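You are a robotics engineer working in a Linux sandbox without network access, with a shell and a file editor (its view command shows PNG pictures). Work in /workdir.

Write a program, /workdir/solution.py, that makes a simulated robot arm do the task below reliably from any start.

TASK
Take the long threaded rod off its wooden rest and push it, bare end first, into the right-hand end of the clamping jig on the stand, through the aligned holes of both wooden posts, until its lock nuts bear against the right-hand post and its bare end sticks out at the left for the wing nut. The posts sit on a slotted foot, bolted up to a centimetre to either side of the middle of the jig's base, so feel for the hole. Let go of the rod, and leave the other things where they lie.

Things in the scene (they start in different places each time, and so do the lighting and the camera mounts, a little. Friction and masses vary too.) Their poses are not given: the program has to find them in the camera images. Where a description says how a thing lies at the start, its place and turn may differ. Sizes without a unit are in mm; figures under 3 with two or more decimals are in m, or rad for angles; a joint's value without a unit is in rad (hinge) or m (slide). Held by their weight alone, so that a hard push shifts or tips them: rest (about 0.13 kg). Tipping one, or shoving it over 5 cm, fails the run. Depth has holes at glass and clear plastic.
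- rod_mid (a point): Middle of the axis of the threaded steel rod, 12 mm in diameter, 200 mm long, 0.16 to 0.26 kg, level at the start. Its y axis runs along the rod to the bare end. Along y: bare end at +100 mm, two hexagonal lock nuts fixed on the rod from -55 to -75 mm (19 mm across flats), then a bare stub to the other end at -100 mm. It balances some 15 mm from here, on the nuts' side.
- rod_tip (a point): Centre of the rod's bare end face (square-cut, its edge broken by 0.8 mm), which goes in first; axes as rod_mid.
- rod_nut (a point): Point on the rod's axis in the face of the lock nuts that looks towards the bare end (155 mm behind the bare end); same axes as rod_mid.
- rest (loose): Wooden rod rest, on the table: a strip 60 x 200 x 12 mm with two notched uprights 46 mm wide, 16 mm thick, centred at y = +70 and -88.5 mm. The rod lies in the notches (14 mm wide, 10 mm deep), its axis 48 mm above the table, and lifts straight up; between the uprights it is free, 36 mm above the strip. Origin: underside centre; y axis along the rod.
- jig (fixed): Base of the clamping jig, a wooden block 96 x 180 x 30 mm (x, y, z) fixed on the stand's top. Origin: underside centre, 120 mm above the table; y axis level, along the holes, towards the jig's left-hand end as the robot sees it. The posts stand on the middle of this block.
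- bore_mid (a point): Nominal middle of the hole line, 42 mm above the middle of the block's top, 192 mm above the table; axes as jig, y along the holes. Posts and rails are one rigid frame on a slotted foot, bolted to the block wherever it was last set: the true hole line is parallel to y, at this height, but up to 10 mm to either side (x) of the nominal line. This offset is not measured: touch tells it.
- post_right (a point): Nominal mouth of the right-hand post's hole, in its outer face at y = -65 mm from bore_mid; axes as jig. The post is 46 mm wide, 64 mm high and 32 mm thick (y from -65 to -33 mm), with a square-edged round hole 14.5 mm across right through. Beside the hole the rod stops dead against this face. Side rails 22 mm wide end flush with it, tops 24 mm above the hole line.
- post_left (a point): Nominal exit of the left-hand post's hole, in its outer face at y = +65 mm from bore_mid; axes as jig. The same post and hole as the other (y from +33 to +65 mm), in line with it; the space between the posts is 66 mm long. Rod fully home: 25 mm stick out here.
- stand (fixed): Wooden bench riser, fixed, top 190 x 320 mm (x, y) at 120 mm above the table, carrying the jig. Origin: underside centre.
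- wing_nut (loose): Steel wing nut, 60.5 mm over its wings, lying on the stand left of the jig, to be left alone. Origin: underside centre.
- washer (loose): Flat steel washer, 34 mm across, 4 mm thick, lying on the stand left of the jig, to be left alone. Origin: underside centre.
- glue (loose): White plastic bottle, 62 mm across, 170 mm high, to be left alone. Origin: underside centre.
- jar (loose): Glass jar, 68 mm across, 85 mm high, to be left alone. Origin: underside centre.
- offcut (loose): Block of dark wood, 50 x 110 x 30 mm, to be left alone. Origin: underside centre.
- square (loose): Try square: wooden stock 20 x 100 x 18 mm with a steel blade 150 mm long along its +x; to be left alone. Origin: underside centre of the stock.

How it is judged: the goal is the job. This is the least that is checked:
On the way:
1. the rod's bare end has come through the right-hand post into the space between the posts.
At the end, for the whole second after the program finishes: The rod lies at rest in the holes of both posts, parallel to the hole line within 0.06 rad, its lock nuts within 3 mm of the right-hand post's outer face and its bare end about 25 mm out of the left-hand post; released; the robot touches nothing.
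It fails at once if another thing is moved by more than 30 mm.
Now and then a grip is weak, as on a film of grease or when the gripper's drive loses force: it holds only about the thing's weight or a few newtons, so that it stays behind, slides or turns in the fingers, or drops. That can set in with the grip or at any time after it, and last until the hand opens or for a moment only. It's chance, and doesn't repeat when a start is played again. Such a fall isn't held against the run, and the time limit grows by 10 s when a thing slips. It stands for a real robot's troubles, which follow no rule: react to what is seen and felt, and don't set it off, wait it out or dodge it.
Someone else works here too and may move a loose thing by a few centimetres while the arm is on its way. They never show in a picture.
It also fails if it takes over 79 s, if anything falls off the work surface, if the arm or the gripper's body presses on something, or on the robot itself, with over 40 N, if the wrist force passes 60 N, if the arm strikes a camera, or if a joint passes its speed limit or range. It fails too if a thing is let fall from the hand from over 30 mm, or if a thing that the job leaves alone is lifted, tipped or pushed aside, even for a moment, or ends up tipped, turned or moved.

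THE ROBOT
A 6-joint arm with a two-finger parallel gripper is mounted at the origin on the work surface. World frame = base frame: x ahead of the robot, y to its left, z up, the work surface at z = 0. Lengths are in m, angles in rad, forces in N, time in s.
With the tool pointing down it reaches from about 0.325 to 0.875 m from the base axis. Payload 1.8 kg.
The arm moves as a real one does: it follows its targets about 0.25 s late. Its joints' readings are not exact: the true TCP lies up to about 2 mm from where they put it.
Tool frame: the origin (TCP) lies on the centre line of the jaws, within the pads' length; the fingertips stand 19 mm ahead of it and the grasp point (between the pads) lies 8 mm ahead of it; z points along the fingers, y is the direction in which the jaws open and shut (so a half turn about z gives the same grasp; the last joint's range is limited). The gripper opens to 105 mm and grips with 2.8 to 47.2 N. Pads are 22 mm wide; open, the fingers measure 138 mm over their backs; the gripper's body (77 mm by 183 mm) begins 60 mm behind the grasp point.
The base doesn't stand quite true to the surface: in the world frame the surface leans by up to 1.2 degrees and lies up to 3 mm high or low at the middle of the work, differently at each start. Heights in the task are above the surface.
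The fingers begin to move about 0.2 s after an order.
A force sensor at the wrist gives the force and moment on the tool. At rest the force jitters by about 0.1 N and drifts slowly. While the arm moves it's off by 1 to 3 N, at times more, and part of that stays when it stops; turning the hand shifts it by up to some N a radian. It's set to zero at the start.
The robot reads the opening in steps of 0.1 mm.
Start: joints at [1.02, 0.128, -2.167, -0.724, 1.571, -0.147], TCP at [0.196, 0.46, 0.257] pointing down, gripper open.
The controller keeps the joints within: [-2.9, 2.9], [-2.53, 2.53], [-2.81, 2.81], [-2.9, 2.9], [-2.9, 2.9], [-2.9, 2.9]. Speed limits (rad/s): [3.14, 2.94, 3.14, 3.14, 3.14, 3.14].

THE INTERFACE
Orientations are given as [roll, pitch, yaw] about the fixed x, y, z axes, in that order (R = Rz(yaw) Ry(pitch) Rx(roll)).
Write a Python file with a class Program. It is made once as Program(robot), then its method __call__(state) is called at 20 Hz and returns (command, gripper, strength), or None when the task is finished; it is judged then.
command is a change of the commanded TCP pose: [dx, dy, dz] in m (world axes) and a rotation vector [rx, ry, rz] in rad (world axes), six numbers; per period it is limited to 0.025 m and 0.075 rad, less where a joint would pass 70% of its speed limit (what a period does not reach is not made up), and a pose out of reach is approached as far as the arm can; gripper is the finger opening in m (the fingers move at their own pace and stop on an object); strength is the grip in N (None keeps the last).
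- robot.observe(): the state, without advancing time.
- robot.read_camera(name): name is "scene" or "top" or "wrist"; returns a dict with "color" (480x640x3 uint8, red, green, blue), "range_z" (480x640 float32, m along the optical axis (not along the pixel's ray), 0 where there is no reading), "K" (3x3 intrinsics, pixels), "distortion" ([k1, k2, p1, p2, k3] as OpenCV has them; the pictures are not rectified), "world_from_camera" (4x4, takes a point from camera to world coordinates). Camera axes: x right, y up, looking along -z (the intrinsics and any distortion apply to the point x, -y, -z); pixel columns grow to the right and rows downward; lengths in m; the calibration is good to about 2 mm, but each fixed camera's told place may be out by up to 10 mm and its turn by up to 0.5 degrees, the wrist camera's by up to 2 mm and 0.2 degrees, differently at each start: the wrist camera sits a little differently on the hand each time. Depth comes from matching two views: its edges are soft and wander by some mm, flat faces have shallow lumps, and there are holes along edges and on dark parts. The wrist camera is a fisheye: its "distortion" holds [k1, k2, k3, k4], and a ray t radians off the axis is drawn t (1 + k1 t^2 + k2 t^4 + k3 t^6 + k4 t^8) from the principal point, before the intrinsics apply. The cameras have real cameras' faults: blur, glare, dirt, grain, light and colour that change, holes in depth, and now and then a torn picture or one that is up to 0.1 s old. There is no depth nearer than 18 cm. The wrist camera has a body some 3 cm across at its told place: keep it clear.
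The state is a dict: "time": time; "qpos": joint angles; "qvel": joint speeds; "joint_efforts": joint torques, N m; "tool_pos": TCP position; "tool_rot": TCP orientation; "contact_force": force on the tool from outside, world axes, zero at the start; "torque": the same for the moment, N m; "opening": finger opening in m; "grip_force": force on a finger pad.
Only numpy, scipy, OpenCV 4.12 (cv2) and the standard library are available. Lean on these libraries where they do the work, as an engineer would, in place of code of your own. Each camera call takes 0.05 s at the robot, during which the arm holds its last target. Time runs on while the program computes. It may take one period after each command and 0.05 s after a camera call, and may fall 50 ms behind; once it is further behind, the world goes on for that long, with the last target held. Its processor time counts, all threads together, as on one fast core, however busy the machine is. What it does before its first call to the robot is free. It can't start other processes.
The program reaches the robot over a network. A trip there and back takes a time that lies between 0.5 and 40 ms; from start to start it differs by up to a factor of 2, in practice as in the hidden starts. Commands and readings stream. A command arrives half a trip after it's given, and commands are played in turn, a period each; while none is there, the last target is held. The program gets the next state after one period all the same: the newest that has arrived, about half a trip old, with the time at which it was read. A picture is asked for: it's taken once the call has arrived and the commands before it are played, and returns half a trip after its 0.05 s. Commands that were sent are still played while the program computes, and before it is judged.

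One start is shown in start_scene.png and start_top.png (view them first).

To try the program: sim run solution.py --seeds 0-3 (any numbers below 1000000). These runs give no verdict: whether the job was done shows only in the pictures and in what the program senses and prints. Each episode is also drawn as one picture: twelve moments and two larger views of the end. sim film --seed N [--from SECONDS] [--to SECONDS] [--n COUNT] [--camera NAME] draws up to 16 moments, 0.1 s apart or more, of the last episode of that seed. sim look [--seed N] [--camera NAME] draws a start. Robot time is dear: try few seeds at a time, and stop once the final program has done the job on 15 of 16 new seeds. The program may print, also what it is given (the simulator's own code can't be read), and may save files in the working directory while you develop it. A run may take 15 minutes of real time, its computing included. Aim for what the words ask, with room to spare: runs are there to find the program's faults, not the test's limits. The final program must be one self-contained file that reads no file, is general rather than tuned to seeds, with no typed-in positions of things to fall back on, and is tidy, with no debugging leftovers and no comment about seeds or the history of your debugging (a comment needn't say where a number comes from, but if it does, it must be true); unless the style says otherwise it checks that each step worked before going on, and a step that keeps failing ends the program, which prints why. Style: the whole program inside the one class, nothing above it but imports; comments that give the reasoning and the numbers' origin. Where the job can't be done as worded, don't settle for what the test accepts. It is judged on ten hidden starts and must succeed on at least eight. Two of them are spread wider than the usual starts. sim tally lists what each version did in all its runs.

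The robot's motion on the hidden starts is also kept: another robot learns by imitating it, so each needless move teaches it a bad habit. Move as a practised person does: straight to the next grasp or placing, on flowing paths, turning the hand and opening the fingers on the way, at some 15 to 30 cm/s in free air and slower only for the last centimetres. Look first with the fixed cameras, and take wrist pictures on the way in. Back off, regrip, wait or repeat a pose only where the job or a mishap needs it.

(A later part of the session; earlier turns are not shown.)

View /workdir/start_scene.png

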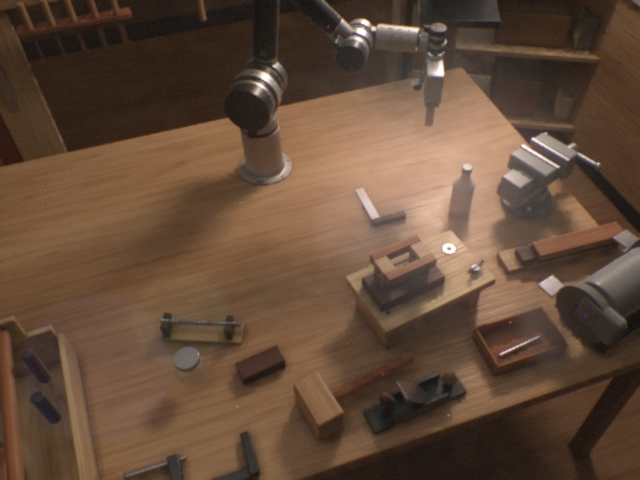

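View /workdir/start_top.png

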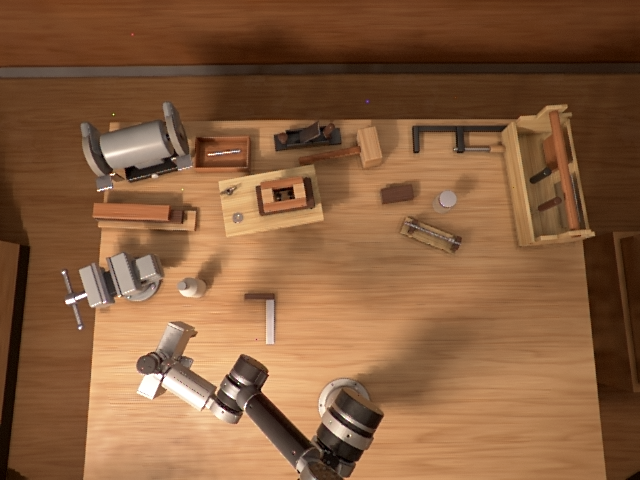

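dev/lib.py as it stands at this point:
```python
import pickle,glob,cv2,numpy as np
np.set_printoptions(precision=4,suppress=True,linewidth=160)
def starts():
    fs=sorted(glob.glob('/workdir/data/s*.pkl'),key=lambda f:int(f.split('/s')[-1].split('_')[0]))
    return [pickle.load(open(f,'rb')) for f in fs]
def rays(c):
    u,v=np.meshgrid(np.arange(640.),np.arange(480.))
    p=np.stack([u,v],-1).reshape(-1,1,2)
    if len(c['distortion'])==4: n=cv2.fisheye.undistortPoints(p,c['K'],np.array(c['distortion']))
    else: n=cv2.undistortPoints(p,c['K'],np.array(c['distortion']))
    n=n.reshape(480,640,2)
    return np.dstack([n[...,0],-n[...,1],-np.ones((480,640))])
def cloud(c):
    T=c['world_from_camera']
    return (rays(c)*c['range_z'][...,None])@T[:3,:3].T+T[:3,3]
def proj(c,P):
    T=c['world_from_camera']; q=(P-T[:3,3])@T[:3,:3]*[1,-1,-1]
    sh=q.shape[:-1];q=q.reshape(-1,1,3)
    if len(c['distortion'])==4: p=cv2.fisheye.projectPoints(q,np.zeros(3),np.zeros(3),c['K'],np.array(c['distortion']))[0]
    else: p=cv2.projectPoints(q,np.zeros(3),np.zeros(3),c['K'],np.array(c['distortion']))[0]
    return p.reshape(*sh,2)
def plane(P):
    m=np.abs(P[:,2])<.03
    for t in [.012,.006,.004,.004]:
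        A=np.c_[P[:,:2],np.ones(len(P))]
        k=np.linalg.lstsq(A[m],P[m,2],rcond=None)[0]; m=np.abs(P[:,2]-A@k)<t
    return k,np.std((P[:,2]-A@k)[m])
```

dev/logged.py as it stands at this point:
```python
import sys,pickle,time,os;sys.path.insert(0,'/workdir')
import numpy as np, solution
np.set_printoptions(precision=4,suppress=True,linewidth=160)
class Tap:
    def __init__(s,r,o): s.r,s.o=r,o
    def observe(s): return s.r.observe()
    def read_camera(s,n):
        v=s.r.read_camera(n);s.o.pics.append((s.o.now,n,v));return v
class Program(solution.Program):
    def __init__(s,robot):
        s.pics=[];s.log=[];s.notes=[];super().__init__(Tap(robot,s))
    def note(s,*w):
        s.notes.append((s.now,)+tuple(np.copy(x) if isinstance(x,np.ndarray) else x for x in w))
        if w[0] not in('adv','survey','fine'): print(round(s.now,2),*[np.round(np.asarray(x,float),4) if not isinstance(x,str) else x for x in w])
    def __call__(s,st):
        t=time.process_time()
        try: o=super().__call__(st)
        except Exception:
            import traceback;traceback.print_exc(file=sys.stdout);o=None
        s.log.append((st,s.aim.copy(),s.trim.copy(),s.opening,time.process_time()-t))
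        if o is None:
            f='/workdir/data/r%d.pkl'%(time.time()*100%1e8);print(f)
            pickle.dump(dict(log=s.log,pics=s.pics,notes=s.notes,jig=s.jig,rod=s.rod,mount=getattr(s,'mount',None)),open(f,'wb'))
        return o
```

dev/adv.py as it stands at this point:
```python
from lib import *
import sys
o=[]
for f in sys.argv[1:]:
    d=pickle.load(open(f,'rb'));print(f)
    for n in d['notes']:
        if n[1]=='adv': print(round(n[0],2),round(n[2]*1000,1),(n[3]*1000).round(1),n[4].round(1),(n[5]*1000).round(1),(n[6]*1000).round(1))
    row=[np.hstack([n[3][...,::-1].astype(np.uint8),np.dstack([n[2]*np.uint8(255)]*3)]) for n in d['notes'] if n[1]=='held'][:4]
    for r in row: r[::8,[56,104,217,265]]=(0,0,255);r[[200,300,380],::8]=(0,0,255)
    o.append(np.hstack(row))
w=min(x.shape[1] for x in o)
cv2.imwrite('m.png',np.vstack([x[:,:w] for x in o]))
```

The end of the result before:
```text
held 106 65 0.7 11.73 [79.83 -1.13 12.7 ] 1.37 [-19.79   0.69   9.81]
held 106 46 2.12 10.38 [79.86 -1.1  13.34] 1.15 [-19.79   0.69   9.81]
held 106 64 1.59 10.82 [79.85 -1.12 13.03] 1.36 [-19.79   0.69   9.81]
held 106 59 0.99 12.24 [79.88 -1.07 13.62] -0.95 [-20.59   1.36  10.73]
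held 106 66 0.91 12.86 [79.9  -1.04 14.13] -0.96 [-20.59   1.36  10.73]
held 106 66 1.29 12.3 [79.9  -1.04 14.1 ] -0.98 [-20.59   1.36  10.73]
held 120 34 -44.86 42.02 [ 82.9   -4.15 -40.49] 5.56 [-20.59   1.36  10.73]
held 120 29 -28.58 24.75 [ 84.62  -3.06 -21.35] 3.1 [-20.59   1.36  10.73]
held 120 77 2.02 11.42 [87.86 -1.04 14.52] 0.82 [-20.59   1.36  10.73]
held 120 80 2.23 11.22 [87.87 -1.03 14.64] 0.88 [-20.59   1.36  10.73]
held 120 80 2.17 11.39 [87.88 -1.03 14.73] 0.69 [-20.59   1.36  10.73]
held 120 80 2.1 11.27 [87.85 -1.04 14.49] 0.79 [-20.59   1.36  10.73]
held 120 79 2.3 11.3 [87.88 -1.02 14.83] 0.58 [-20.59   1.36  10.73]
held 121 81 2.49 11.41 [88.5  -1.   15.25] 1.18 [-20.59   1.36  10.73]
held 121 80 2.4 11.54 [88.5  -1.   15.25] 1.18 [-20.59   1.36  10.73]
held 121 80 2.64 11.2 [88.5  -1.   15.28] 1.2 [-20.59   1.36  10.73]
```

```bash
cd /workdir/dev; cat > cal.py <<'E'
from lib import *
import sys
D=[]
for f in sys.argv[1:]:
    d=pickle.load(open(f,'rb'));tg=[n for n in d['notes'] if n[1]=='grip'][0];M=d['mount'];hp=tg[2]
    for t,n,v in d['pics']:
        if t>tg[0]+.8 and n=='wrist':
            c=dict(v,world_from_camera=M);ys=np.r_[np.linspace(-.098,-.078,30),np.linspace(-.05,-.037,20)]
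            P=np.c_[hp[0]-ys,0*ys,hp[2]+0*ys];px=proj(c,P).round().astype(int);L=(P-M[:3,3])@M[:3,:3]
            z=v['range_z'];bl=cv2.medianBlur((z==0).astype(np.uint8),3)>0
            for (u,r),l in zip(px,L):
                b=u+np.argmin(bl[r,u:]);a=u-np.argmin(bl[r,u::-1]);zb=z[r,a-2:a+1].max()
                if zb>0: D.append((b-a-1,-l[2],np.linalg.norm(l),zb,r))
D=np.array(D);w,z,rg,zb,r=D.T;f=265.1
from scipy.optimize import least_squares
for name,fn in dict(a=lambda p:p[0]*f*(1/z-1/zb)+f*.012/z+p[1],b=lambda p:p[0]*f*(1/z-1/zb)+f*.012/rg+p[1],c=lambda p:p[0]*f*(1/z-1/zb)*z/rg+f*.012/rg+p[1],d=lambda p:p[0]*f/z-p[2]*f/zb+p[1]).items():
    s=least_squares(lambda p:fn(p)-w,[.05,0,.05],loss='cauchy',f_scale=.7);e=s.fun
    print(name,s.x,np.median(abs(e)),[np.median(e[(r>=a)&(r<a+20)]).round(2) for a in(155,175,235)])
E
python3 cal.py ../data/r21842160.pkl ../data/r21841513.pkl
```

```text
a [0.0493 3.3161 0.05  ] 0.47923253987521974 [np.float64(0.09), np.float64(0.32), np.float64(-0.2)]
b [ 0.0541 -0.98    0.05  ] 0.41864697131160256 [np.float64(-0.15), np.float64(0.35), np.float64(-0.13)]
c [  0.0647 -10.2718   0.05  ] 0.5920184996893596 [np.float64(-1.06), np.float64(0.09), np.float64(0.38)]
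d [0.0625 8.6251 0.0581] 0.3714965054115922 [np.float64(-0.12), np.float64(0.12), np.float64(-0.09)]
```

```bash
cd /workdir; sim run dev/logged.py --seeds 1-10 --film > dev/out1.txt; grep -vE "^ +[0-9.]+ (jig)" dev/out1.txt
```

```text
seed 1: ran (17.57 s)
  peaks (forces smoothed over 0.04 s; joint_speed as a share of its limit): {'wrist_N': 18.47, 'joint_speed': 0.34}
  printed:
    4.86 rod 0.865 [ 0.5769 -0.3683  0.0512] 1.5795 [-0.0152  0.003   0.009 ]
    5.13 rod 0.873 [ 0.5769 -0.3693  0.0513] 1.5795 [-0.0147  0.0028  0.0088]
    5.41 rod 0.8663 [ 0.5768 -0.3693  0.0512] 1.5795 [-0.0147  0.0026  0.0086]
    5.69 rod 0.8235 [ 0.5768 -0.3702  0.0511] 1.5795 [-0.0143  0.0023  0.0083]
    5.97 rod 0.655 [ 0.5767 -0.3702  0.0511] 1.5708 [-0.0141  0.0025  0.0082]
    7.05 grip [-0.0206  0.0014  0.0107] -0.0026
    7.7 held 106.0 59.0 0.9815 12.2265 [79.8969 -1.061  13.5953] -0.9437 [-20.5872   1.36    10.7259]
    8.12 held 106.0 66.0 0.9061 12.8457 [79.9159 -1.0319 14.1096] -0.9597 [-20.5872  -0.9437  10.7259]
    8.56 held 106.0 66.0 1.2826 12.2921 [79.9148 -1.0335 14.0813] -0.9687 [-20.5872  -0.9597  10.7259]
    15.34 home -0.0005 1.0
    /workdir/data/r21856039.pkl
seed 2: ran (17.8 s)
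  peaks (forces smoothed over 0.04 s; joint_speed as a share of its limit): {'wrist_N': 13.76, 'joint_speed': 0.35}
  printed:
    5.22 rod 0.8893 [ 0.4737 -0.3028  0.0448] 1.597 [ 0.0023  0.0172 -0.0031]
    5.48 rod 0.8917 [ 0.4728 -0.3037  0.0449] 1.6057 [ 0.0027  0.0168 -0.0033]
    5.76 rod 0.7982 [ 0.4728 -0.3047  0.045 ] 1.597 [ 0.0031  0.0167 -0.0034]
    6.03 rod 0.7529 [ 0.4728 -0.3046  0.0449] 1.597 [ 0.0033  0.0161 -0.0037]
    6.3 rod 0.6654 [ 0.4728 -0.3045  0.0449] 1.597 [ 0.0034  0.0162 -0.0038]
    7.42 grip [-0.0203 -0.0009  0.0093] 0.0
    8.07 held 106.0 42.0 1.2567 10.2976 [79.8076 -1.1612 12.0483] 0.9282 [-20.2769  -0.9044   9.2543]
    8.49 held 106.0 66.0 1.4935 10.0849 [79.8119 -1.1546 12.1658] 0.974 [-20.2769   0.9282   9.2543]
    8.91 held 106.0 63.0 1.2553 10.5539 [79.817  -1.1468 12.3029] 0.9233 [-20.2769   0.974    9.2543]
    15.53 home -0.0005 1.0
    /workdir/data/r21856468.pkl
seed 3: ran (17.8 s)
  peaks (forces smoothed over 0.04 s; joint_speed as a share of its limit): {'wrist_N': 14.97, 'joint_speed': 0.33}
  printed:
    4.92 rod 0.8876 [ 0.4196 -0.2393  0.0459] 1.6493 [ 0.0219  0.01   -0.0129]
    5.21 rod 0.8204 [ 0.4187 -0.2393  0.0461] 1.6493 [ 0.0221  0.0099 -0.0128]
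    5.49 rod 0.6449 [ 0.4189 -0.2403  0.0461] 1.6319 [ 0.0229  0.0097 -0.0131]
    5.77 rod 0.6981 [ 0.418  -0.2403  0.0461] 1.6406 [ 0.0227  0.0099 -0.013 ]
    6.05 rod 0.5513 [ 0.4181 -0.2402  0.0459] 1.6319 [ 0.0226  0.0092 -0.0134]
    7.13 grip [-0.02   -0.001   0.0091] 0.001
    7.83 held 107.0 33.0 14.6083 -5.9059 [80.5131 -1.0165 15.0786] 0.3721 [-20.023   -1.0031   9.1103]
    8.27 held 107.0 60.0 1.5749 10.099 [80.4006 -1.1732 12.3096] 0.4115 [-20.023    0.3721   9.1103]
    8.69 held 107.0 66.0 0.8298 10.9907 [80.3943 -1.1819 12.1551] 0.4157 [-20.023    0.4115   9.1103]
    15.53 home 0.0009 1.0
    /workdir/data/r21856412.pkl
seed 4: ran (19.47 s, 0.05 s of it while the program computed)
  peaks (forces smoothed over 0.04 s; joint_speed as a share of its limit): {'wrist_N': 22.11, 'joint_speed': 0.38}
  printed:
    5.87 rod 0.8731 [ 0.5784 -0.34    0.0524] 1.946 [-0.0105  0.0007  0.0067]
    6.15 rod 0.8808 [ 0.5774 -0.3404  0.0526] 1.946 [-0.0102  0.0005  0.0066]
    6.42 rod 0.8344 [ 0.5773 -0.3404  0.0526] 1.946 [-0.0101  0.0004  0.0066]
    6.71 rod 0.7986 [ 0.5777 -0.3413  0.0527] 1.946 [-0.0099  0.0001  0.0064]
    6.99 rod 0.6658 [ 0.5776 -0.3413  0.0527] 1.946 [-0.0099 -0.      0.0064]
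    8.17 grip [-0.0205  0.0009  0.0101] -0.0021
    8.82 held 105.0 42.0 2.3204 10.1001 [79.3173 -1.0695 13.3141] 0.5537 [-20.5257   0.9245  10.1407]
    9.25 held 105.0 62.0 1.3553 11.0819 [79.3056 -1.0896 12.9582] 0.5494 [-20.5257   0.5537  10.1407]
    9.68 held 105.0 43.0 4.1473 7.878 [79.3277 -1.0516 13.6302] 0.5228 [-20.5257   0.5494  10.1407]
    10.11 held 105.0 53.0 2.1843 10.0595 [79.3098 -1.0825 13.0846] 0.5346 [-20.5257   0.5228  10.1407]
    17.19 home 0.0013 1.0
    /workdir/data/r21856692.pkl
seed 5: ran (19.06 s)
  peaks (forces smoothed over 0.04 s; joint_speed as a share of its limit): {'wrist_N': 20.25, 'joint_speed': 0.4}
  printed:
    5.64 rod 0.8658 [ 0.5587 -0.3196  0.041 ] 2.3563 [ 0.0002  0.02   -0.0047]
    5.91 rod 0.8854 [ 0.5587 -0.3195  0.0412] 2.3563 [ 0.0006  0.0199 -0.0048]
    6.17 rod 0.7874 [ 0.5594 -0.3202  0.0413] 2.3563 [ 0.001   0.0197 -0.0049]
    6.44 rod 0.7419 [ 0.5594 -0.3201  0.0414] 2.3476 [ 0.0015  0.0194 -0.0052]
    6.71 rod 0.6467 [ 0.5594 -0.32    0.0415] 2.3476 [ 0.0014  0.0196 -0.005 ]
    7.83 grip [-0.0205  0.0001  0.0099] -0.0018
    8.47 held 105.0 38.0 4.4719 6.3235 [79.2709 -1.1338 12.523 ] 0.9613 [-20.4893   0.118    9.8645]
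    8.89 held 105.0 53.0 2.0883 9.5041 [79.2667 -1.1411 12.3945] 1.0184 [-20.4893   0.9613   9.8645]
    9.31 held 105.0 60.0 1.3526 10.2063 [79.2563 -1.159  12.0777] 1.021 [-20.4893   1.0184   9.8645]
    9.72 held 105.0 62.0 1.3113 10.1003 [79.2509 -1.1683 11.9144] 1.1415 [-20.4893   1.021    9.8645]
    16.79 home 0.0021 1.0
    /workdir/data/r21858797.pkl
seed 6: ran (17.4 s, 0.07 s of it while the program computed)
  peaks (forces smoothed over 0.04 s; joint_speed as a share of its limit): {'wrist_N': 20.21, 'joint_speed': 0.41}
  printed:
    4.78 rod 0.889 [ 0.5839 -0.2561  0.0523] 2.4172 [-0.013   0.0082  0.0101]
    5.05 rod 0.8868 [ 0.5838 -0.2561  0.0524] 2.4172 [-0.0127  0.0079  0.0099]
    5.33 rod 0.8157 [ 0.5839 -0.2575  0.0524] 2.4172 [-0.0127  0.008   0.0099]
    5.59 rod 0.7611 [ 0.5838 -0.2575  0.0524] 2.4172 [-0.0127  0.0077  0.0097]
    5.86 rod 0.5788 [ 0.5838 -0.2574  0.0524] 2.4172 [-0.0127  0.0076  0.0097]
    6.88 grip [-0.0211  0.0009  0.0103] -0.0032
    7.58 held 104.0 62.0 1.3407 11.4741 [78.7395 -1.0656 13.3169] 1.2926 [-21.1083   0.8824  10.2748]
    8.0 held 104.0 62.0 1.4797 11.2711 [78.7391 -1.0663 13.3051] 1.4402 [-21.1083   1.2926  10.2748]
    8.42 held 104.0 60.0 1.6758 11.0561 [78.7407 -1.0632 13.3598] 1.4368 [-21.1083   1.4402  10.2748]
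    15.13 home 0.0012 1.0
    /workdir/data/r21858901.pkl
seed 7: ran (11.82 s)
  peaks (forces smoothed over 0.04 s; joint_speed as a share of its limit): {'wrist_N': 19.15, 'joint_speed': 0.35}
  printed:
    5.26 rod 0.8647 [ 0.5043 -0.4107  0.0453] 1.3701 [ 0.0101  0.021  -0.0031]
    5.53 rod 0.87 [ 0.5043 -0.4106  0.0454] 1.3701 [ 0.0105  0.021  -0.0032]
    5.79 rod 0.8702 [ 0.5032 -0.4113  0.0455] 1.3701 [ 0.0106  0.0208 -0.0033]
    6.06 rod 0.8252 [ 0.5032 -0.4112  0.0455] 1.3701 [ 0.0109  0.0209 -0.0034]
    6.33 rod 0.6586 [ 0.503  -0.4121  0.0454] 1.3701 [ 0.0109  0.0203 -0.0037]
    7.4 grip [-0.0197  0.0005  0.0097] -0.0005
    8.05 held 106.0 64.0 1.6607 11.0888 [79.8552 -1.0633 13.404 ] -0.0346 [-19.6724   0.5189   9.7472]
    8.47 held 106.0 65.0 1.0796 11.5367 [79.8419 -1.0838 13.0413] -0.0332 [-19.6724  -0.0346   9.7472]
    8.88 held 106.0 61.0 1.6341 11.0111 [79.851  -1.0698 13.2891] -0.0125 [-19.6724  -0.0332   9.7472]
    Stopped: blocked
    /workdir/data/r21858620.pkl
seed 8: ran (17.19 s)
  peaks (forces smoothed over 0.04 s; joint_speed as a share of its limit): {'wrist_N': 15.4, 'joint_speed': 0.33}
  printed:
    4.64 rod 0.8921 [ 0.4945 -0.2608  0.0513] 1.7628 [-0.0083  0.002   0.0039]
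    4.91 rod 0.8696 [ 0.4947 -0.2618  0.0515] 1.7715 [-0.0079  0.0019  0.0039]
    5.17 rod 0.7091 [ 0.4947 -0.2618  0.0515] 1.7541 [-0.0077  0.0014  0.0037]
    5.44 rod 0.7099 [ 0.4946 -0.2618  0.0515] 1.7628 [-0.0074  0.0013  0.0035]
    5.71 rod 0.5628 [ 0.4936 -0.262   0.0515] 1.7628 [-0.0074  0.0011  0.0034]
    6.78 grip [-0.0202  0.0003  0.0096] -0.0015
    7.42 held 107.0 52.0 0.6006 11.1033 [80.3783 -1.1811 11.9459] -0.0631 [-20.2235   0.2994   9.5991]
    7.84 held 107.0 63.0 1.4 10.2366 [80.3887 -1.1666 12.2013] -0.0836 [-20.2235  -0.0631   9.5991]
    8.26 held 107.0 66.0 0.8128 11.2257 [80.3953 -1.1573 12.3662] -0.1184 [-20.2235  -0.0836   9.5991]
    14.93 home 0.0004 1.0
    /workdir/data/r21859095.pkl
seed 9: ran (17.24 s)
  peaks (forces smoothed over 0.04 s; joint_speed as a share of its limit): {'wrist_N': 15.65, 'joint_speed': 0.31}
  printed:
    4.67 rod 0.8958 [ 0.5325 -0.3956  0.0544] 2.2165 [-0.0119 -0.0067  0.0061]
    4.94 rod 0.8867 [ 0.5316 -0.3962  0.0542] 2.2165 [-0.0116 -0.0069  0.0056]
    5.22 rod 0.7184 [ 0.5316 -0.3962  0.0541] 2.2078 [-0.0106 -0.007   0.0049]
    5.5 rod 0.7074 [ 0.5313 -0.3977  0.0539] 2.2078 [-0.0104 -0.0071  0.0046]
    6.78 grip [-0.0208  0.0007  0.0101] -0.0027
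    7.43 held 103.0 59.0 1.7801 11.437 [78.1896 -1.0487 13.867 ] 1.3077 [-20.8182   0.6673  10.1021]
    7.86 held 103.0 63.0 1.1334 11.8537 [78.1778 -1.0751 13.4005] 1.4086 [-20.8182   1.3077  10.1021]
    8.29 held 103.0 46.0 2.6435 10.3157 [78.1911 -1.0454 13.9259] 1.2116 [-20.8182   1.4086  10.1021]
    15.02 home 0.0008 1.0
    /workdir/data/r21860679.pkl
seed 10: ran (16.99 s)
  peaks (forces smoothed over 0.04 s; joint_speed as a share of its limit): {'wrist_N': 16.73, 'joint_speed': 0.43}
  printed:
    4.52 rod 0.8965 [ 0.5534 -0.1531  0.0493] 2.3825 [-0.0122  0.0114  0.0058]
    4.78 rod 0.8906 [ 0.5527 -0.1538  0.0495] 2.3912 [-0.0117  0.0115  0.0057]
    5.06 rod 0.6124 [ 0.5512 -0.1538  0.0496] 2.3912 [-0.0115  0.0113  0.0057]
    5.33 rod 0.6559 [ 0.5511 -0.1537  0.0497] 2.3825 [-0.0113  0.0118  0.0057]
    5.6 rod 0.5515 [ 0.5511 -0.1537  0.0496] 2.3737 [-0.0112  0.0119  0.0056]
    6.62 grip [-0.0205 -0.0002  0.0097] -0.0013
    7.27 held 106.0 57.0 1.0497 11.232 [79.8415 -1.1453 12.6949] -0.9681 [-20.5141  -0.1801   9.6581]
    7.68 held 105.0 62.0 0.9642 11.4174 [79.2852 -1.1399 12.7517] -1.0075 [-20.5141  -0.9681   9.6581]
    8.11 held 105.0 63.0 1.0603 10.9233 [79.2733 -1.1604 12.3905] -0.835 [-20.5141  -1.0075   9.6581]
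    14.72 home -0.0002 1.0
    /workdir/data/r21860786.pkl
seed 1 drawn, picture: /workdir/pics/film_25_1.png
seed 2 drawn, picture: /workdir/pics/film_25_2.png
seed 3 drawn, picture: /workdir/pics/film_25_3.png
seed 4 drawn, picture: /workdir/pics/film_25_4.png
seed 5 drawn, picture: /workdir/pics/film_25_5.png
seed 6 drawn, picture: /workdir/pics/film_25_6.png
seed 7 drawn, picture: /workdir/pics/film_25_7.png
seed 8 drawn, picture: /workdir/pics/film_25_8.png
seed 9 drawn, picture: /workdir/pics/film_25_9.png
seed 10 drawn, picture: /workdir/pics/film_25_10.png
10 run
```

```bash
cd /workdir/dev; python3 cal.py ../data/r218[5-6]*.pkl; cat > sm.py <<'E'
from lib import *
import sys
for f in sys.argv[1:]:
    d=pickle.load(open(f,'rb'));A=[n for n in d['notes'] if n[1]=='adv']
    if not A: continue
    tip=np.array([n[3] for n in A])*1000;F=np.array([n[4] for n in A])
    def z(a,b):
        m=(tip[:,1]>a)&(tip[:,1]<b)
        if not m.any(): return '-'
        i=np.argmax(np.linalg.norm(F[m],axis=1));return f"F{F[m][i].round(1)} e{tip[m][i][[0,2]].round(1)}"
    J=[n for n in d['notes'] if n[1]=='jig']
    print(f[-12:],len(J),z(-3,4),z(4,94),z(94,110),(A[-1][5]*1000).round(1),(A[-1][6]*1000).round(1),'cpu',round(max(l[4] for l in d['log'][1:]),3),'minGrip',min(l[0]['grip_force'] for l in d['log'] if A[0][0]-1.5<l[0]['time']<A[-1][0]))
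E
python3 sm.py $(grep -o "/workdir/data.*" out1.txt); python3 adv.py ../data/r21858620.pkl 2>/dev/null| tail -22; grep -A7 "seed 7:" out1.txt
python3 - <<'E'
from lib import *
d=pickle.load(open('../data/r21858620.pkl','rb'))
for st,aim,trim,op,c in d['log']:
    if 6.5<st['time']<8.0 or st['time']>9.5: print(round(st['time'],2),((st['tool_pos']-aim[:3])*1e3).round(1),st['contact_force'].round(1),st['torque'].round(2),st['opening'],round(st['grip_force'],1))
E
```

View /workdir/pics/film_25_10.png

```text
a [0.0502 2.8163 0.05  ] 0.49706120702498424 [np.float64(0.22), np.float64(0.19), np.float64(-0.39)]
b [ 0.0537 -0.3257  0.05  ] 0.4597939789375829 [np.float64(-0.01), np.float64(0.17), np.float64(-0.19)]
c [ 0.0625 -7.8566  0.05  ] 0.5916438879304167 [np.float64(-0.88), np.float64(0.05), np.float64(0.38)]
d [0.0617 9.2547 0.0569] 0.4490847659795918 [np.float64(-0.02), np.float64(0.03), np.float64(-0.17)]
21856039.pkl 4 F[-0.2 -0.1 -0.6] e[0.1 0.3] F[-0.4 -0.7 -0.6] e[0.1 0.2] F[ 0.1 -0.6 -0.2] e[0.1 0.1] [0. 0. 0.] [-0.3 -0.1 -0.7] cpu 0.061 minGrip 41.98728686521463
21856468.pkl 3 F[-0.2 -0.4  0.2] e[0.2 0.3] F[-0.8  0.2  0.6] e[0.1 0. ] F[ 0.6 -0.2  0.3] e[0.1 0.1] [0. 0. 0.] [-0.1  0.  -0.8] cpu 0.046 minGrip 41.994718976302465
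21856412.pkl 4 F[ 0.3  0.4 -0.4] e[-0.1  1.1] F[-0.1 -0.7 -1.1] e[0.  0.6] F[ 0.1 -0.2 -0.5] e[-0.   0.7] [0. 0. 0.] [-0.3  0.  -0.2] cpu 0.049 minGrip 41.98164700263575
21856692.pkl 4 F[ 0.6 -0.5  0.7] e[-0.1 -0.2] F[1.  0.1 1.3] e[-0.4 -0.5] F[ 0.8 -0.4  0.5] e[-0.3 -0.4] [0. 0. 0.] [-0.5  0.1 -1.3] cpu 0.058 minGrip 41.99776124060918
21858797.pkl 4 F[ 0.3 -3.   0.1] e[-0.2 -0.3] F[ 2.3 -0.3  1.2] e[-0.3 -0.6] F[ 2.3 -0.9  1. ] e[-0.3 -0.6] [0.4 0.  0.2] [-0.6  0.2 -1.5] cpu 0.057 minGrip 41.98426016169833
21858901.pkl 4 F[-0.6  0.1  0.4] e[0.1 0.2] F[-1.1  0.1  1.1] e[0.1 0.1] F[-0.6 -0.   0.5] e[-0.1  0.1] [0. 0. 0.] [-0.1  0.  -0.7] cpu 0.056 minGrip 41.99645707249147
21858620.pkl 4 F[-0.4 -9.4  0.8] e[0.3 0.5] - - [0. 0. 0.] [-0.3  0.  -0.8] cpu 0.045 minGrip 14.702830463647842
21859095.pkl 4 F[ 0.6 -0.3  0.3] e[0.1 0.6] F[0.6 0.6 0.7] e[0.1 0.4] F[ 0.6 -0.3 -0.1] e[0.1 0.4] [0. 0. 0.] [-0.3 -0.  -0.5] cpu 0.05 minGrip 41.99077705779928
21860679.pkl 4 F[ 0.1 -0.5  0.5] e[0.1 0.1] F[ 0.4 -0.9  0.8] e[0.1 0. ] F[-0.5 -0.3 -0.5] e[0.1 0. ] [0. 0. 0.] [-0.3 -0.1 -0.8] cpu 0.05 minGrip 41.98551314861106
21860786.pkl 4 F[-0.  -0.6 -0.4] e[1.  0.7] F[ 5.3 -2.5  3. ] e[-1.5 -0.6] F[ 0.3 -0.   0.3] e[0.9 1.1] [1.1 0.  0.3] [-0.6  0.1 -1. ] cpu 0.053 minGrip 41.973048146038536
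9.46 -35.0 [  2.3 -71.9   2.9] [0. 0. 0.] [0. 0. 0.] [0. 0. 0.]
9.51 -30.0 [  1.9 -64.    2.5] [0. 0. 0.] [0. 0. 0.] [0. 0. 0.]
9.56 -25.1 [  1.6 -56.6   2.1] [0. 0. 0.] [0. 0. 0.] [0. 0. 0.]
9.61 -20.8 [  1.3 -49.9   1.7] [0. 0. 0.] [0. 0. 0.] [0. 0. 0.]
9.66 -17.0 [  1.  -43.5   1.3] [0. 0. 0.] [0. 0. 0.] [0. 0. 0.]
9.71 -13.7 [  0.8 -37.6   1.1] [0. 0. 0.] [0. 0. 0.] [0. 0. 0.]
9.76 -11.0 [  0.7 -32.1   1.1] [0. 0. 0.] [0. 0. 0.] [0. 0. 0.]
9.81 -8.9 [  0.6 -27.1   1. ] [0. 0. 0.] [0. 0. 0.] [0. 0. 0.]
9.86 -7.3 [  0.5 -22.6   1. ] [0. 0. 0.] [0. 0. 0.] [-0.   0.  -0.1]
9.91 -6.3 [  0.4 -18.6   1. ] [0. 0. 0.] [0. 0. 0.] [-0.1  0.  -0.2]
9.96 -5.5 [  0.4 -15.3   1. ] [0. 0. 0.] [0. 0. 0.] [-0.1  0.  -0.2]
10.01 -4.7 [  0.3 -12.4   0.9] [0. 0. 0.] [0. 0. 0.] [-0.2  0.  -0.3]
10.06 -3.9 [  0.3 -10.2   0.9] [0. 0. 0.] [0. 0. 0.] [-0.2  0.  -0.4]
10.11 -3.1 [ 0.2 -8.5  0.8] [0. 0. 0.] [0. 0. 0.] [-0.2  0.  -0.5]
10.16 -2.3 [ 0.2 -7.1  0.7] [0. 0. 0.] [0. 0. 0.] [-0.2  0.  -0.5]
10.21 -1.5 [ 0.2 -5.8  0.7] [-0.2  0.1 -0.1] [0. 0. 0.] [-0.2  0.  -0.6]
10.26 -0.7 [ 0.2 -4.7  0.6] [ 0.   0.1 -0.1] [0. 0. 0.] [-0.2  0.  -0.6]
10.31 0.1 [ 0.1 -3.8  0.5] [-0.1  0.1  0. ] [0. 0. 0.] [-0.3  0.  -0.7]
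10.36 0.9 [ 0.1 -2.9  0.4] [-0.1 -0.3 -0. ] [0. 0. 0.] [-0.3  0.  -0.7]
10.41 1.7 [ 0.1 -2.1  0.4] [-0.1 -0.4  0.4] [0. 0. 0.] [-0.3  0.  -0.8]
10.46 2.5 [ 0.1 -1.4  0.3] [ 0.  -4.5  0.3] [0. 0. 0.] [-0.3  0.  -0.8]
10.51 3.3 [ 0.3 -1.2  0.5] [-0.4 -9.4  0.8] [0. 0. 0.] [-0.3  0.  -0.8]
seed 7: ran (11.82 s)
  peaks (forces smoothed over 0.04 s; joint_speed as a share of its limit): {'wrist_N': 19.15, 'joint_speed': 0.35}
  printed:
    3.28 jig 0.8053 40.0 0.2267 [ 1.301   0.6502 -1.5101 -0.5464] -0.7158 [0.5374 0.0915 0.2183] 1.5328 [ 0.0067  0.0217 -0.0033]
    3.45 jig 0.818 41.0 0.2904 [ 1.3381  0.5145 -1.4376 -0.5275] -0.4231 [0.5374 0.0914 0.2185] 1.5324 [ 0.0069  0.0217 -0.0032]
    3.67 jig 0.7658 41.0 0.2138 [ 1.3074  0.5366 -1.5012 -0.3994] -0.5158 [0.5374 0.0913 0.2186] 1.531 [ 0.0071  0.0219 -0.0032]
    3.83 jig 0.7187 36.0 0.2015 [ 1.2715  0.7868 -1.6142 -0.4627] -0.6924 [0.5373 0.091  0.2189] 1.5323 [ 0.0074  0.0222 -0.0031]
    5.26 rod 0.8647 [ 0.5043 -0.4107  0.0453] 1.3701 [ 0.0101  0.021  -0.0031]
6.55 [-0.2  1.  39.7] [-3.2 -1.6 -0.3] [-0.08  0.08 -0.05] 0.05436 0.0
6.6 [ 0.1  0.6 38.4] [-2.6 -2.5  0.6] [-0.08  0.08 -0.05] 0.045720000000000004 0.0
6.65 [ 0.4  0.3 35.4] [-2.2 -2.   1.2] [-0.08  0.07 -0.04] 0.042 0.0
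6.7 [ 0.4  0.3 30.1] [-3.2 -2.3  0.1] [-0.09  0.07 -0.05] 0.04068 0.0
6.75 [ 0.1  0.6 23.2] [-3.5 -2.8 -0.1] [-0.09  0.07 -0.04] 0.0402 0.0
6.8 [-0.2  1.  16.6] [-3.2 -2.7  0.2] [-0.08  0.07 -0.05] 0.04008 0.0
6.85 [-0.6  1.3 10.9] [-2.6 -2.5 -0.3] [-0.07  0.09 -0.04] 0.04008 0.0
6.9 [-0.5  1.3  6.8] [-2.8 -1.8 -0.5] [-0.08  0.08 -0.04] 0.03996 0.0
6.95 [-0.3  1.1  4.3] [-3.2 -1.9 -0.3] [-0.09  0.08 -0.05] 0.03996 0.0
7.0 [-0.2  0.9  2.8] [-2.9 -2.  -0.2] [-0.09  0.08 -0.05] 0.03996 0.0
7.05 [0.  0.7 2.2] [-3.2 -1.7  0.1] [-0.08  0.08 -0.05] 0.03996 0.0
7.1 [0.3 0.4 2.2] [-2.9 -1.7  0.1] [-0.09  0.07 -0.04] 0.03996 0.0
7.15 [0.5 0.2 2.4] [-3.  -2.   0.2] [-0.08  0.08 -0.04] 0.03996 0.0
7.2 [0.6 0.1 2.4] [-2.9 -1.8  0.2] [-0.08  0.08 -0.04] 0.0378 0.0
7.25 [0.6 0.1 2.3] [-2.9 -1.9  0.2] [-0.08  0.07 -0.04] 0.03096 0.0
7.3 [0.6 0.1 2.1] [-2.7 -1.8  0.3] [-0.08  0.08 -0.04] 0.02232 0.0
7.35 [0.4 0.1 1.9] [-5.7 -3.3 -0.9] [-0.29  0.46 -0.03] 0.01308 0.3
7.4 [0.6 0.2 0.7] [-2.9 -0.9  3.7] [ 0.1   0.09 -0.04] 0.01104 42.0
7.45 [ 0.7  0.3 -2.3] [-3.1 -1.2  2.2] [ 0.04  0.12 -0.03] 0.01104 42.0
7.5 [ 0.8  0.4 -7.1] [-3.5 -0.9  3.5] [ 0.11  0.19 -0.03] 0.01104 42.0
7.55 [  0.9   0.6 -13.4] [-3.4 -1.   3.6] [ 0.1   0.19 -0.04] 0.01104 42.0
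7.6 [  1.    0.8 -20.8] [-3.5 -0.8  3.6] [ 0.1   0.18 -0.04] 0.01104 42.0
7.65 [  1.1   1.  -29.3] [-3.4 -0.8  3.5] [ 0.1   0.19 -0.04] 0.01104 42.0
7.7 [  1.    1.2 -38.4] [-2.2 -2.1 -1.6] [-0.15  0.02 -0.04] 0.01104 42.0
7.75 [  0.4   2.1 -47.4] [-2.6 -1.5 -4.1] [-0.08  0.1  -0.04] 0.01104 42.0
7.8 [  0.1   2.5 -53.8] [-2.7 -1.3 -3.5] [-0.08  0.09 -0.04] 0.01104 42.0
7.85 [  0.3   1.2 -56.8] [-2.1 -1.4 -3.8] [-0.09  0.07 -0.04] 0.01104 42.0
7.9 [  0.4  -2.1 -57.1] [-2.5 -1.4 -3. ] [-0.1   0.07 -0.05] 0.01104 42.0
7.95 [  0.2  -7.1 -55.8] [-2.6 -1.7 -2.2] [-0.09  0.06 -0.04] 0.01104 42.0
9.51 [ -0.7 -38.9   1.8] [-2.2 -2.3 -2.3] [-0.07  0.06 -0.05] 0.01104 42.0
9.56 [ -0.7 -35.9   1.3] [-2.1 -1.  -1.6] [-0.06  0.07 -0.05] 0.01152 16.5
9.61 [ -0.6 -32.9   1. ] [-3.4 -1.  -2. ] [-0.08  0.07 -0.05] 0.01152 14.7
9.66 [ -0.6 -29.8   0.6] [-2.7 -1.1 -2.3] [-0.07  0.06 -0.04] 0.01104 42.0
9.71 [ -0.5 -26.6   0.5] [-2.6 -1.4 -2.6] [-0.09  0.07 -0.05] 0.01104 42.0
9.76 [ -0.4 -23.3   0.6] [-2.4 -2.  -3. ] [-0.08  0.06 -0.04] 0.01104 42.0
9.81 [ -0.3 -19.8   0.6] [-2.7 -2.4 -2.8] [-0.08  0.07 -0.05] 0.01104 42.0
9.86 [ -0.1 -16.3   0.7] [-2.2 -1.3 -2.3] [-0.08  0.05 -0.05] 0.01104 42.0
9.91 [ -0.  -13.2   0.7] [-2.1 -2.  -2.3] [-0.08  0.07 -0.04] 0.01104 42.0
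9.96 [  0.  -10.6   0.8] [-2.4 -2.3 -2. ] [-0.08  0.07 -0.04] 0.01104 42.0
10.01 [ 0.1 -8.5  0.8] [-2.4 -1.3 -2.2] [-0.08  0.06 -0.05] 0.01104 42.0
10.06 [ 0.1 -7.1  0.8] [-2.6 -1.7 -2.6] [-0.09  0.07 -0.04] 0.01104 42.0
10.11 [ 0.  -6.2  0.7] [-2.6 -1.8 -2.5] [-0.09  0.08 -0.04] 0.01104 42.0
10.16 [ 0.  -5.6  0.6] [-2.7 -2.2 -2.5] [-0.09  0.07 -0.05] 0.01104 42.0
10.21 [ 0.  -5.1  0.5] [-2.8 -1.8 -2.7] [-0.08  0.06 -0.04] 0.01104 42.0
10.26 [-0.  -4.8  0.5] [-2.7 -1.8 -2.7] [-0.1   0.07 -0.04] 0.01104 42.0
10.31 [-0.1 -4.7  0.4] [-2.8 -1.8 -2.5] [-0.1   0.07 -0.05] 0.01104 42.0
10.36 [-0.1 -4.6  0.3] [-2.8 -2.2 -2.6] [-0.11  0.06 -0.04] 0.01104 42.0
10.41 [-0.1 -4.5  0.2] [-2.8 -2.3 -2.1] [-0.1   0.07 -0.04] 0.01104 42.0
10.46 [-0.2 -4.7  0.2] [-2.8 -6.4 -2.4] [-0.91  0.13 -0.04] 0.01104 42.0
10.51 [ 0.1 -4.5  0.5] [ -3.4 -11.3  -2. ] [-1.84  0.2   0.  ] 0.01104 42.0
```

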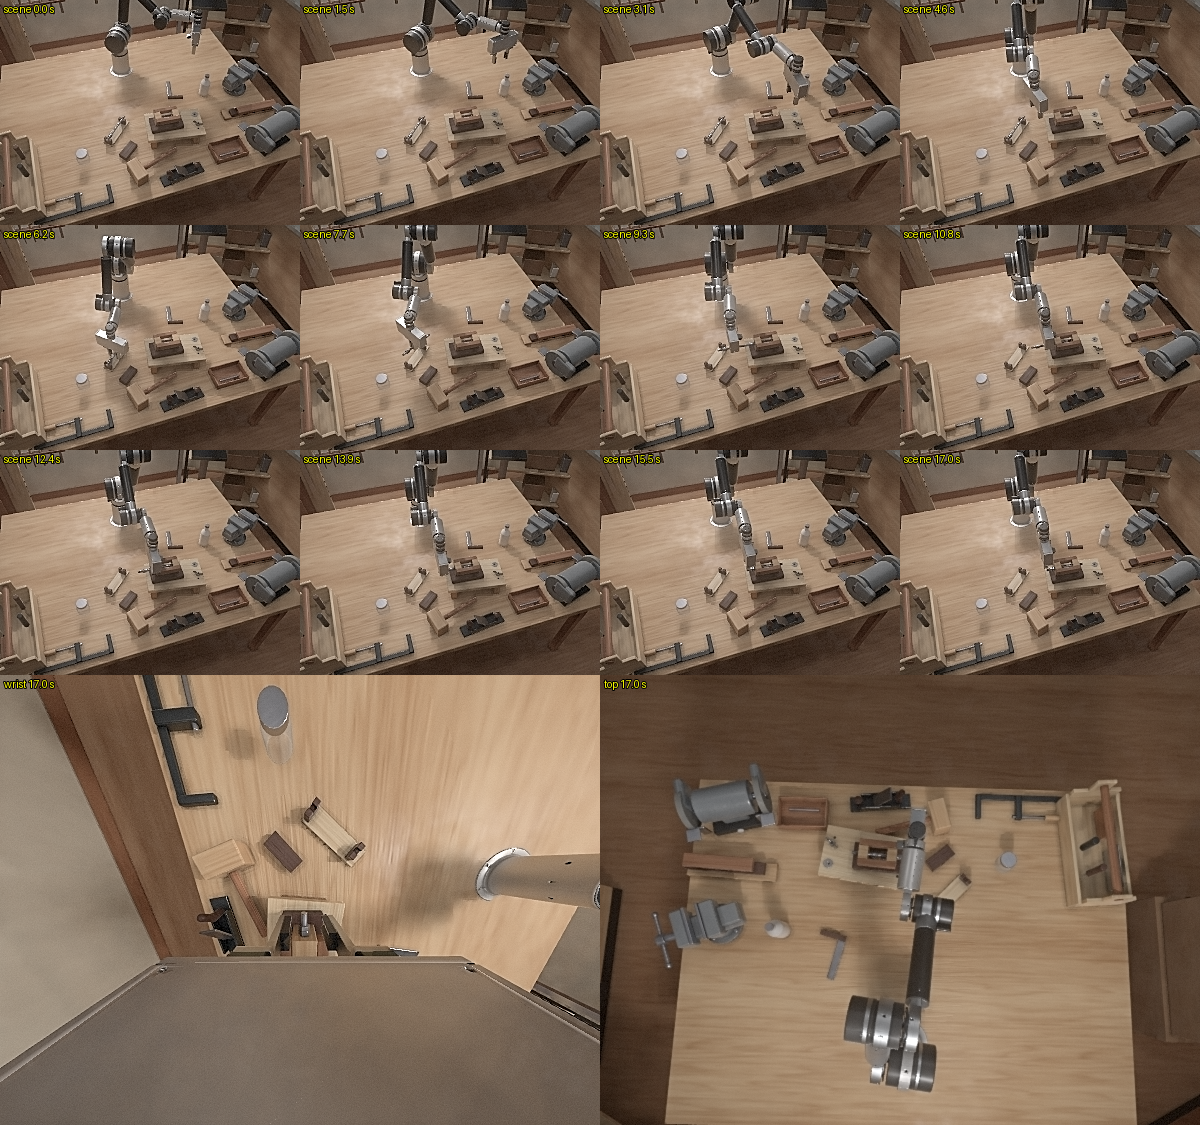

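```bash
cd /workdir/dev; cat > held.py <<'E'
from lib import *
import sys
from scipy.stats import siegelslopes
B=0.0535
def measure(view,mount):
    depth,K=view['range_z'],view['K']
    (column,last)=proj(dict(view,world_from_camera=mount),np.array([[.013,0,.019]]))[0].round().astype(int)
    blank = cv2.medianBlur((depth[:last] == 0).astype(np.uint8), 3) > 0
    first = last - np.argmin(blank[::-1, column - 8:column + 4].mean(1) > 0.5)
    rows = np.arange(first + 2, last - 2)
    if len(rows)<25: return None
    right = column + np.argmin(blank[rows, column:], axis=1) - 0.5
    left = column - np.argmin(blank[rows, column::-1], axis=1)
    behind = np.array([depth[rows, left - i] for i in range(5)])
    behind=np.where(behind>0,behind,behind.max(0))
    smooth=(np.ptp(behind,axis=0)<.004)&(behind.max(0)>0)
    behind=np.maximum(behind.mean(0),.1)
    def rays(u, v):
        flat = cv2.fisheye.undistortPoints(np.c_[u, v][:, None].astype(float), K, view["distortion"])[:, 0]
        return np.c_[flat[:, 0], -flat[:, 1], -np.ones(len(flat))] @ mount[:3, :3].T
    r=rays(right,rows)
    z=K[0,0]*(B+.012/np.linalg.norm(r,axis=1))/(right-left-.5+K[0,0]*B/behind)
    eye=mount[:3,3];side=eye+r*z[:,None]
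    env=np.polyval(siegelslopes(right[::2],rows[::2]),rows);e=right-env
    bare=cv2.erode((e<np.percentile(e,25)+2.5).astype(np.uint8),np.ones((5,1))).ravel()>0
    bare&=smooth
    if bare.sum()<30: return None
    line=siegelslopes(side[bare,2],side[bare,0])
    use=bare&(abs(side[:,2]-np.polyval(line,side[:,0]))<.002)
    slope,height=np.polyfit(side[use,0],side[use,2],1)
    ray = rays([column], [first - 0.5])[0]
    end = eye + ray * (height + slope * eye[0] - eye[2]) / (ray[2] - slope * ray[0])
    res=side[use,2]-height-slope*side[use,0]
    return len(rows),bare.sum(),use.sum(),res.std()*1e3,np.degrees(slope),height*1e3,(height-.12*slope)*1e3,end[0]*1e3,end[2]*1e3,np.median(side[use,1])*1e3-6,np.median(behind)
for f in sys.argv[1:]:
    d=pickle.load(open(f,'rb'));tg=[n for n in d['notes'] if n[1]=='grip'][0];hp=tg[2]*1e3;print(f,hp.round(1),round(np.degrees(tg[3]),2))
    for t,n,v in d['pics']:
        if t>tg[0]:
            m=measure(v,d['mount'])
            print('   ',None if m is None else (np.array(m)-[0,0,0,0,0,hp[2],hp[2],hp[0]+100,hp[2],0,0]).round(2))
E
python3 held.py ../data/r218[4-6]*.pkl
```

```text
../data/r21841513.pkl [-20.6   1.4  10.7] -0.15
    [107.    65.    57.     0.78   0.5    0.34  -0.71   0.95   1.04  -1.06   0.24]
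    [106.    64.    64.     0.7   -0.05   0.6    0.71   0.38   0.53  -1.18   0.3 ]
    [106.    64.    62.     0.79   0.52  -0.16  -1.26   0.38   0.57  -1.23   0.33]
../data/r21842160.pkl [-19.8   0.7   9.8] -0.05
    [106.    64.    60.     0.72   0.49   0.27  -0.75  -0.45   0.95   1.06   0.24]
    [106.    63.    60.     0.7    0.45  -0.16  -1.11  -0.47   0.47   0.93   0.31]
    [106.    61.    61.     0.64   0.5   -0.48  -1.53  -0.48   0.21   1.04   0.33]
../data/r21856039.pkl [-20.6   1.4  10.7] -0.15
    [107.    65.    57.     0.78   0.5    0.32  -0.71   0.97   1.02  -1.05   0.24]
    [106.    64.    64.     0.71  -0.06   0.59   0.71   0.4    0.51  -1.18   0.3 ]
    [106.    64.    62.     0.79   0.52  -0.17  -1.26   0.4    0.55  -1.22   0.33]
../data/r21856412.pkl [-20.   -1.    9.1] 0.06
    [107.    53.    53.     0.72   0.67  -0.16  -1.55   0.33   0.78   0.07   0.25]
    [107.    64.    64.     0.73   0.18   0.07  -0.31   0.31   0.32   0.13   0.31]
    [107.    63.    62.     0.61  -0.13   0.21   0.48   0.29   0.03   0.14   0.34]
../data/r21856468.pkl [-20.3  -0.9   9.3] 0.0
    [106.    63.    60.     0.68  -0.23   0.88   1.37   0.     0.56   0.71   0.24]
    [106.    63.    63.     0.69   0.46  -0.66  -1.63  -0.02  -0.02   0.7    0.3 ]
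    [106.    62.    60.     0.65   0.21  -0.29  -0.72  -0.02   0.     0.58   0.33]
../data/r21856692.pkl [-20.5   0.9  10.1] -0.12
    [105.    62.    61.     0.71   0.49   0.18  -0.85  -0.23   0.86   0.4    0.24]
    [105.    63.    63.     0.74   0.22  -0.42  -0.88  -0.27  -0.11   0.27   0.31]
    [106.    63.    62.     0.55   0.71  -0.94  -2.43   0.29   0.05   0.24   0.33]
    [105.    62.    62.     0.73   0.21  -0.57  -1.02  -0.27  -0.27   0.23   0.34]
../data/r21858620.pkl [-19.7   0.5   9.7] -0.03
    [106.    63.    63.     0.68   0.57   0.23  -0.96  -0.57   1.03  -0.26   0.25]
    [106.    62.    62.     0.6    0.09   0.29   0.09  -0.59   0.42  -0.35   0.31]
    [106.    63.    60.     0.5    0.71  -0.38  -1.86  -0.58   0.61  -0.29   0.33]
../data/r21858797.pkl [-20.5   0.1   9.9] -0.1
    [105.    62.    59.     0.81   0.14  -0.68  -0.97  -0.34  -0.5    0.95   0.25]
    [105.    63.    61.     0.68   0.8   -1.49  -3.17  -0.34  -0.38   0.75   0.31]
    [105.    55.    53.     0.63   0.64  -1.55  -2.89  -0.35  -0.66   0.71   0.34]
    [105.    61.    59.     0.69   0.32  -1.4   -2.06  -0.36  -0.96   0.88   0.35]
../data/r21858901.pkl [-21.1   0.9  10.3] -0.18
    [104.    61.    60.     0.58   0.43  -0.11  -1.01  -0.23   0.48   1.     0.25]
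    [104.    49.    48.     0.68   0.63  -0.63  -1.95  -0.23   0.23   1.16   0.31]
    [104.    61.    59.     0.64   0.68  -0.76  -2.18  -0.24   0.16   1.13   0.32]
../data/r21859095.pkl [-20.2   0.3   9.6] -0.09
    [107.    53.    52.     0.73   0.6   -0.16  -1.42   0.53   0.68  -0.29   0.24]
    [116.    68.    62.     0.7    0.4   -0.63  -1.47   5.44  -0.04  -0.33   0.3 ]
    [107.    64.    62.     0.65  -0.2    0.1    0.51   0.5   -0.19  -0.37   0.31]
../data/r21860679.pkl [-20.8   0.7  10.1] -0.15
    [103.    60.    57.     0.73   1.35  -0.14  -2.97  -1.04   1.7    1.09   0.24]
    [103.    61.    59.     0.7    0.49  -0.02  -1.04  -1.07   0.64   1.18   0.31]
    [103.    61.    59.     0.6    0.77  -0.35  -1.96  -1.07   0.69   0.96   0.34]
../data/r21860786.pkl [-20.5  -0.2   9.7] -0.07
    [106.    54.    52.     0.63   0.86   0.04  -1.75   0.29   1.23  -1.25   0.24]
    [105.    55.    55.     0.61   0.01   0.24   0.22  -0.29   0.25  -1.21   0.3 ]
    [105.    59.    59.     0.78   0.08  -0.28  -0.44  -0.31  -0.17  -1.1    0.32]
```

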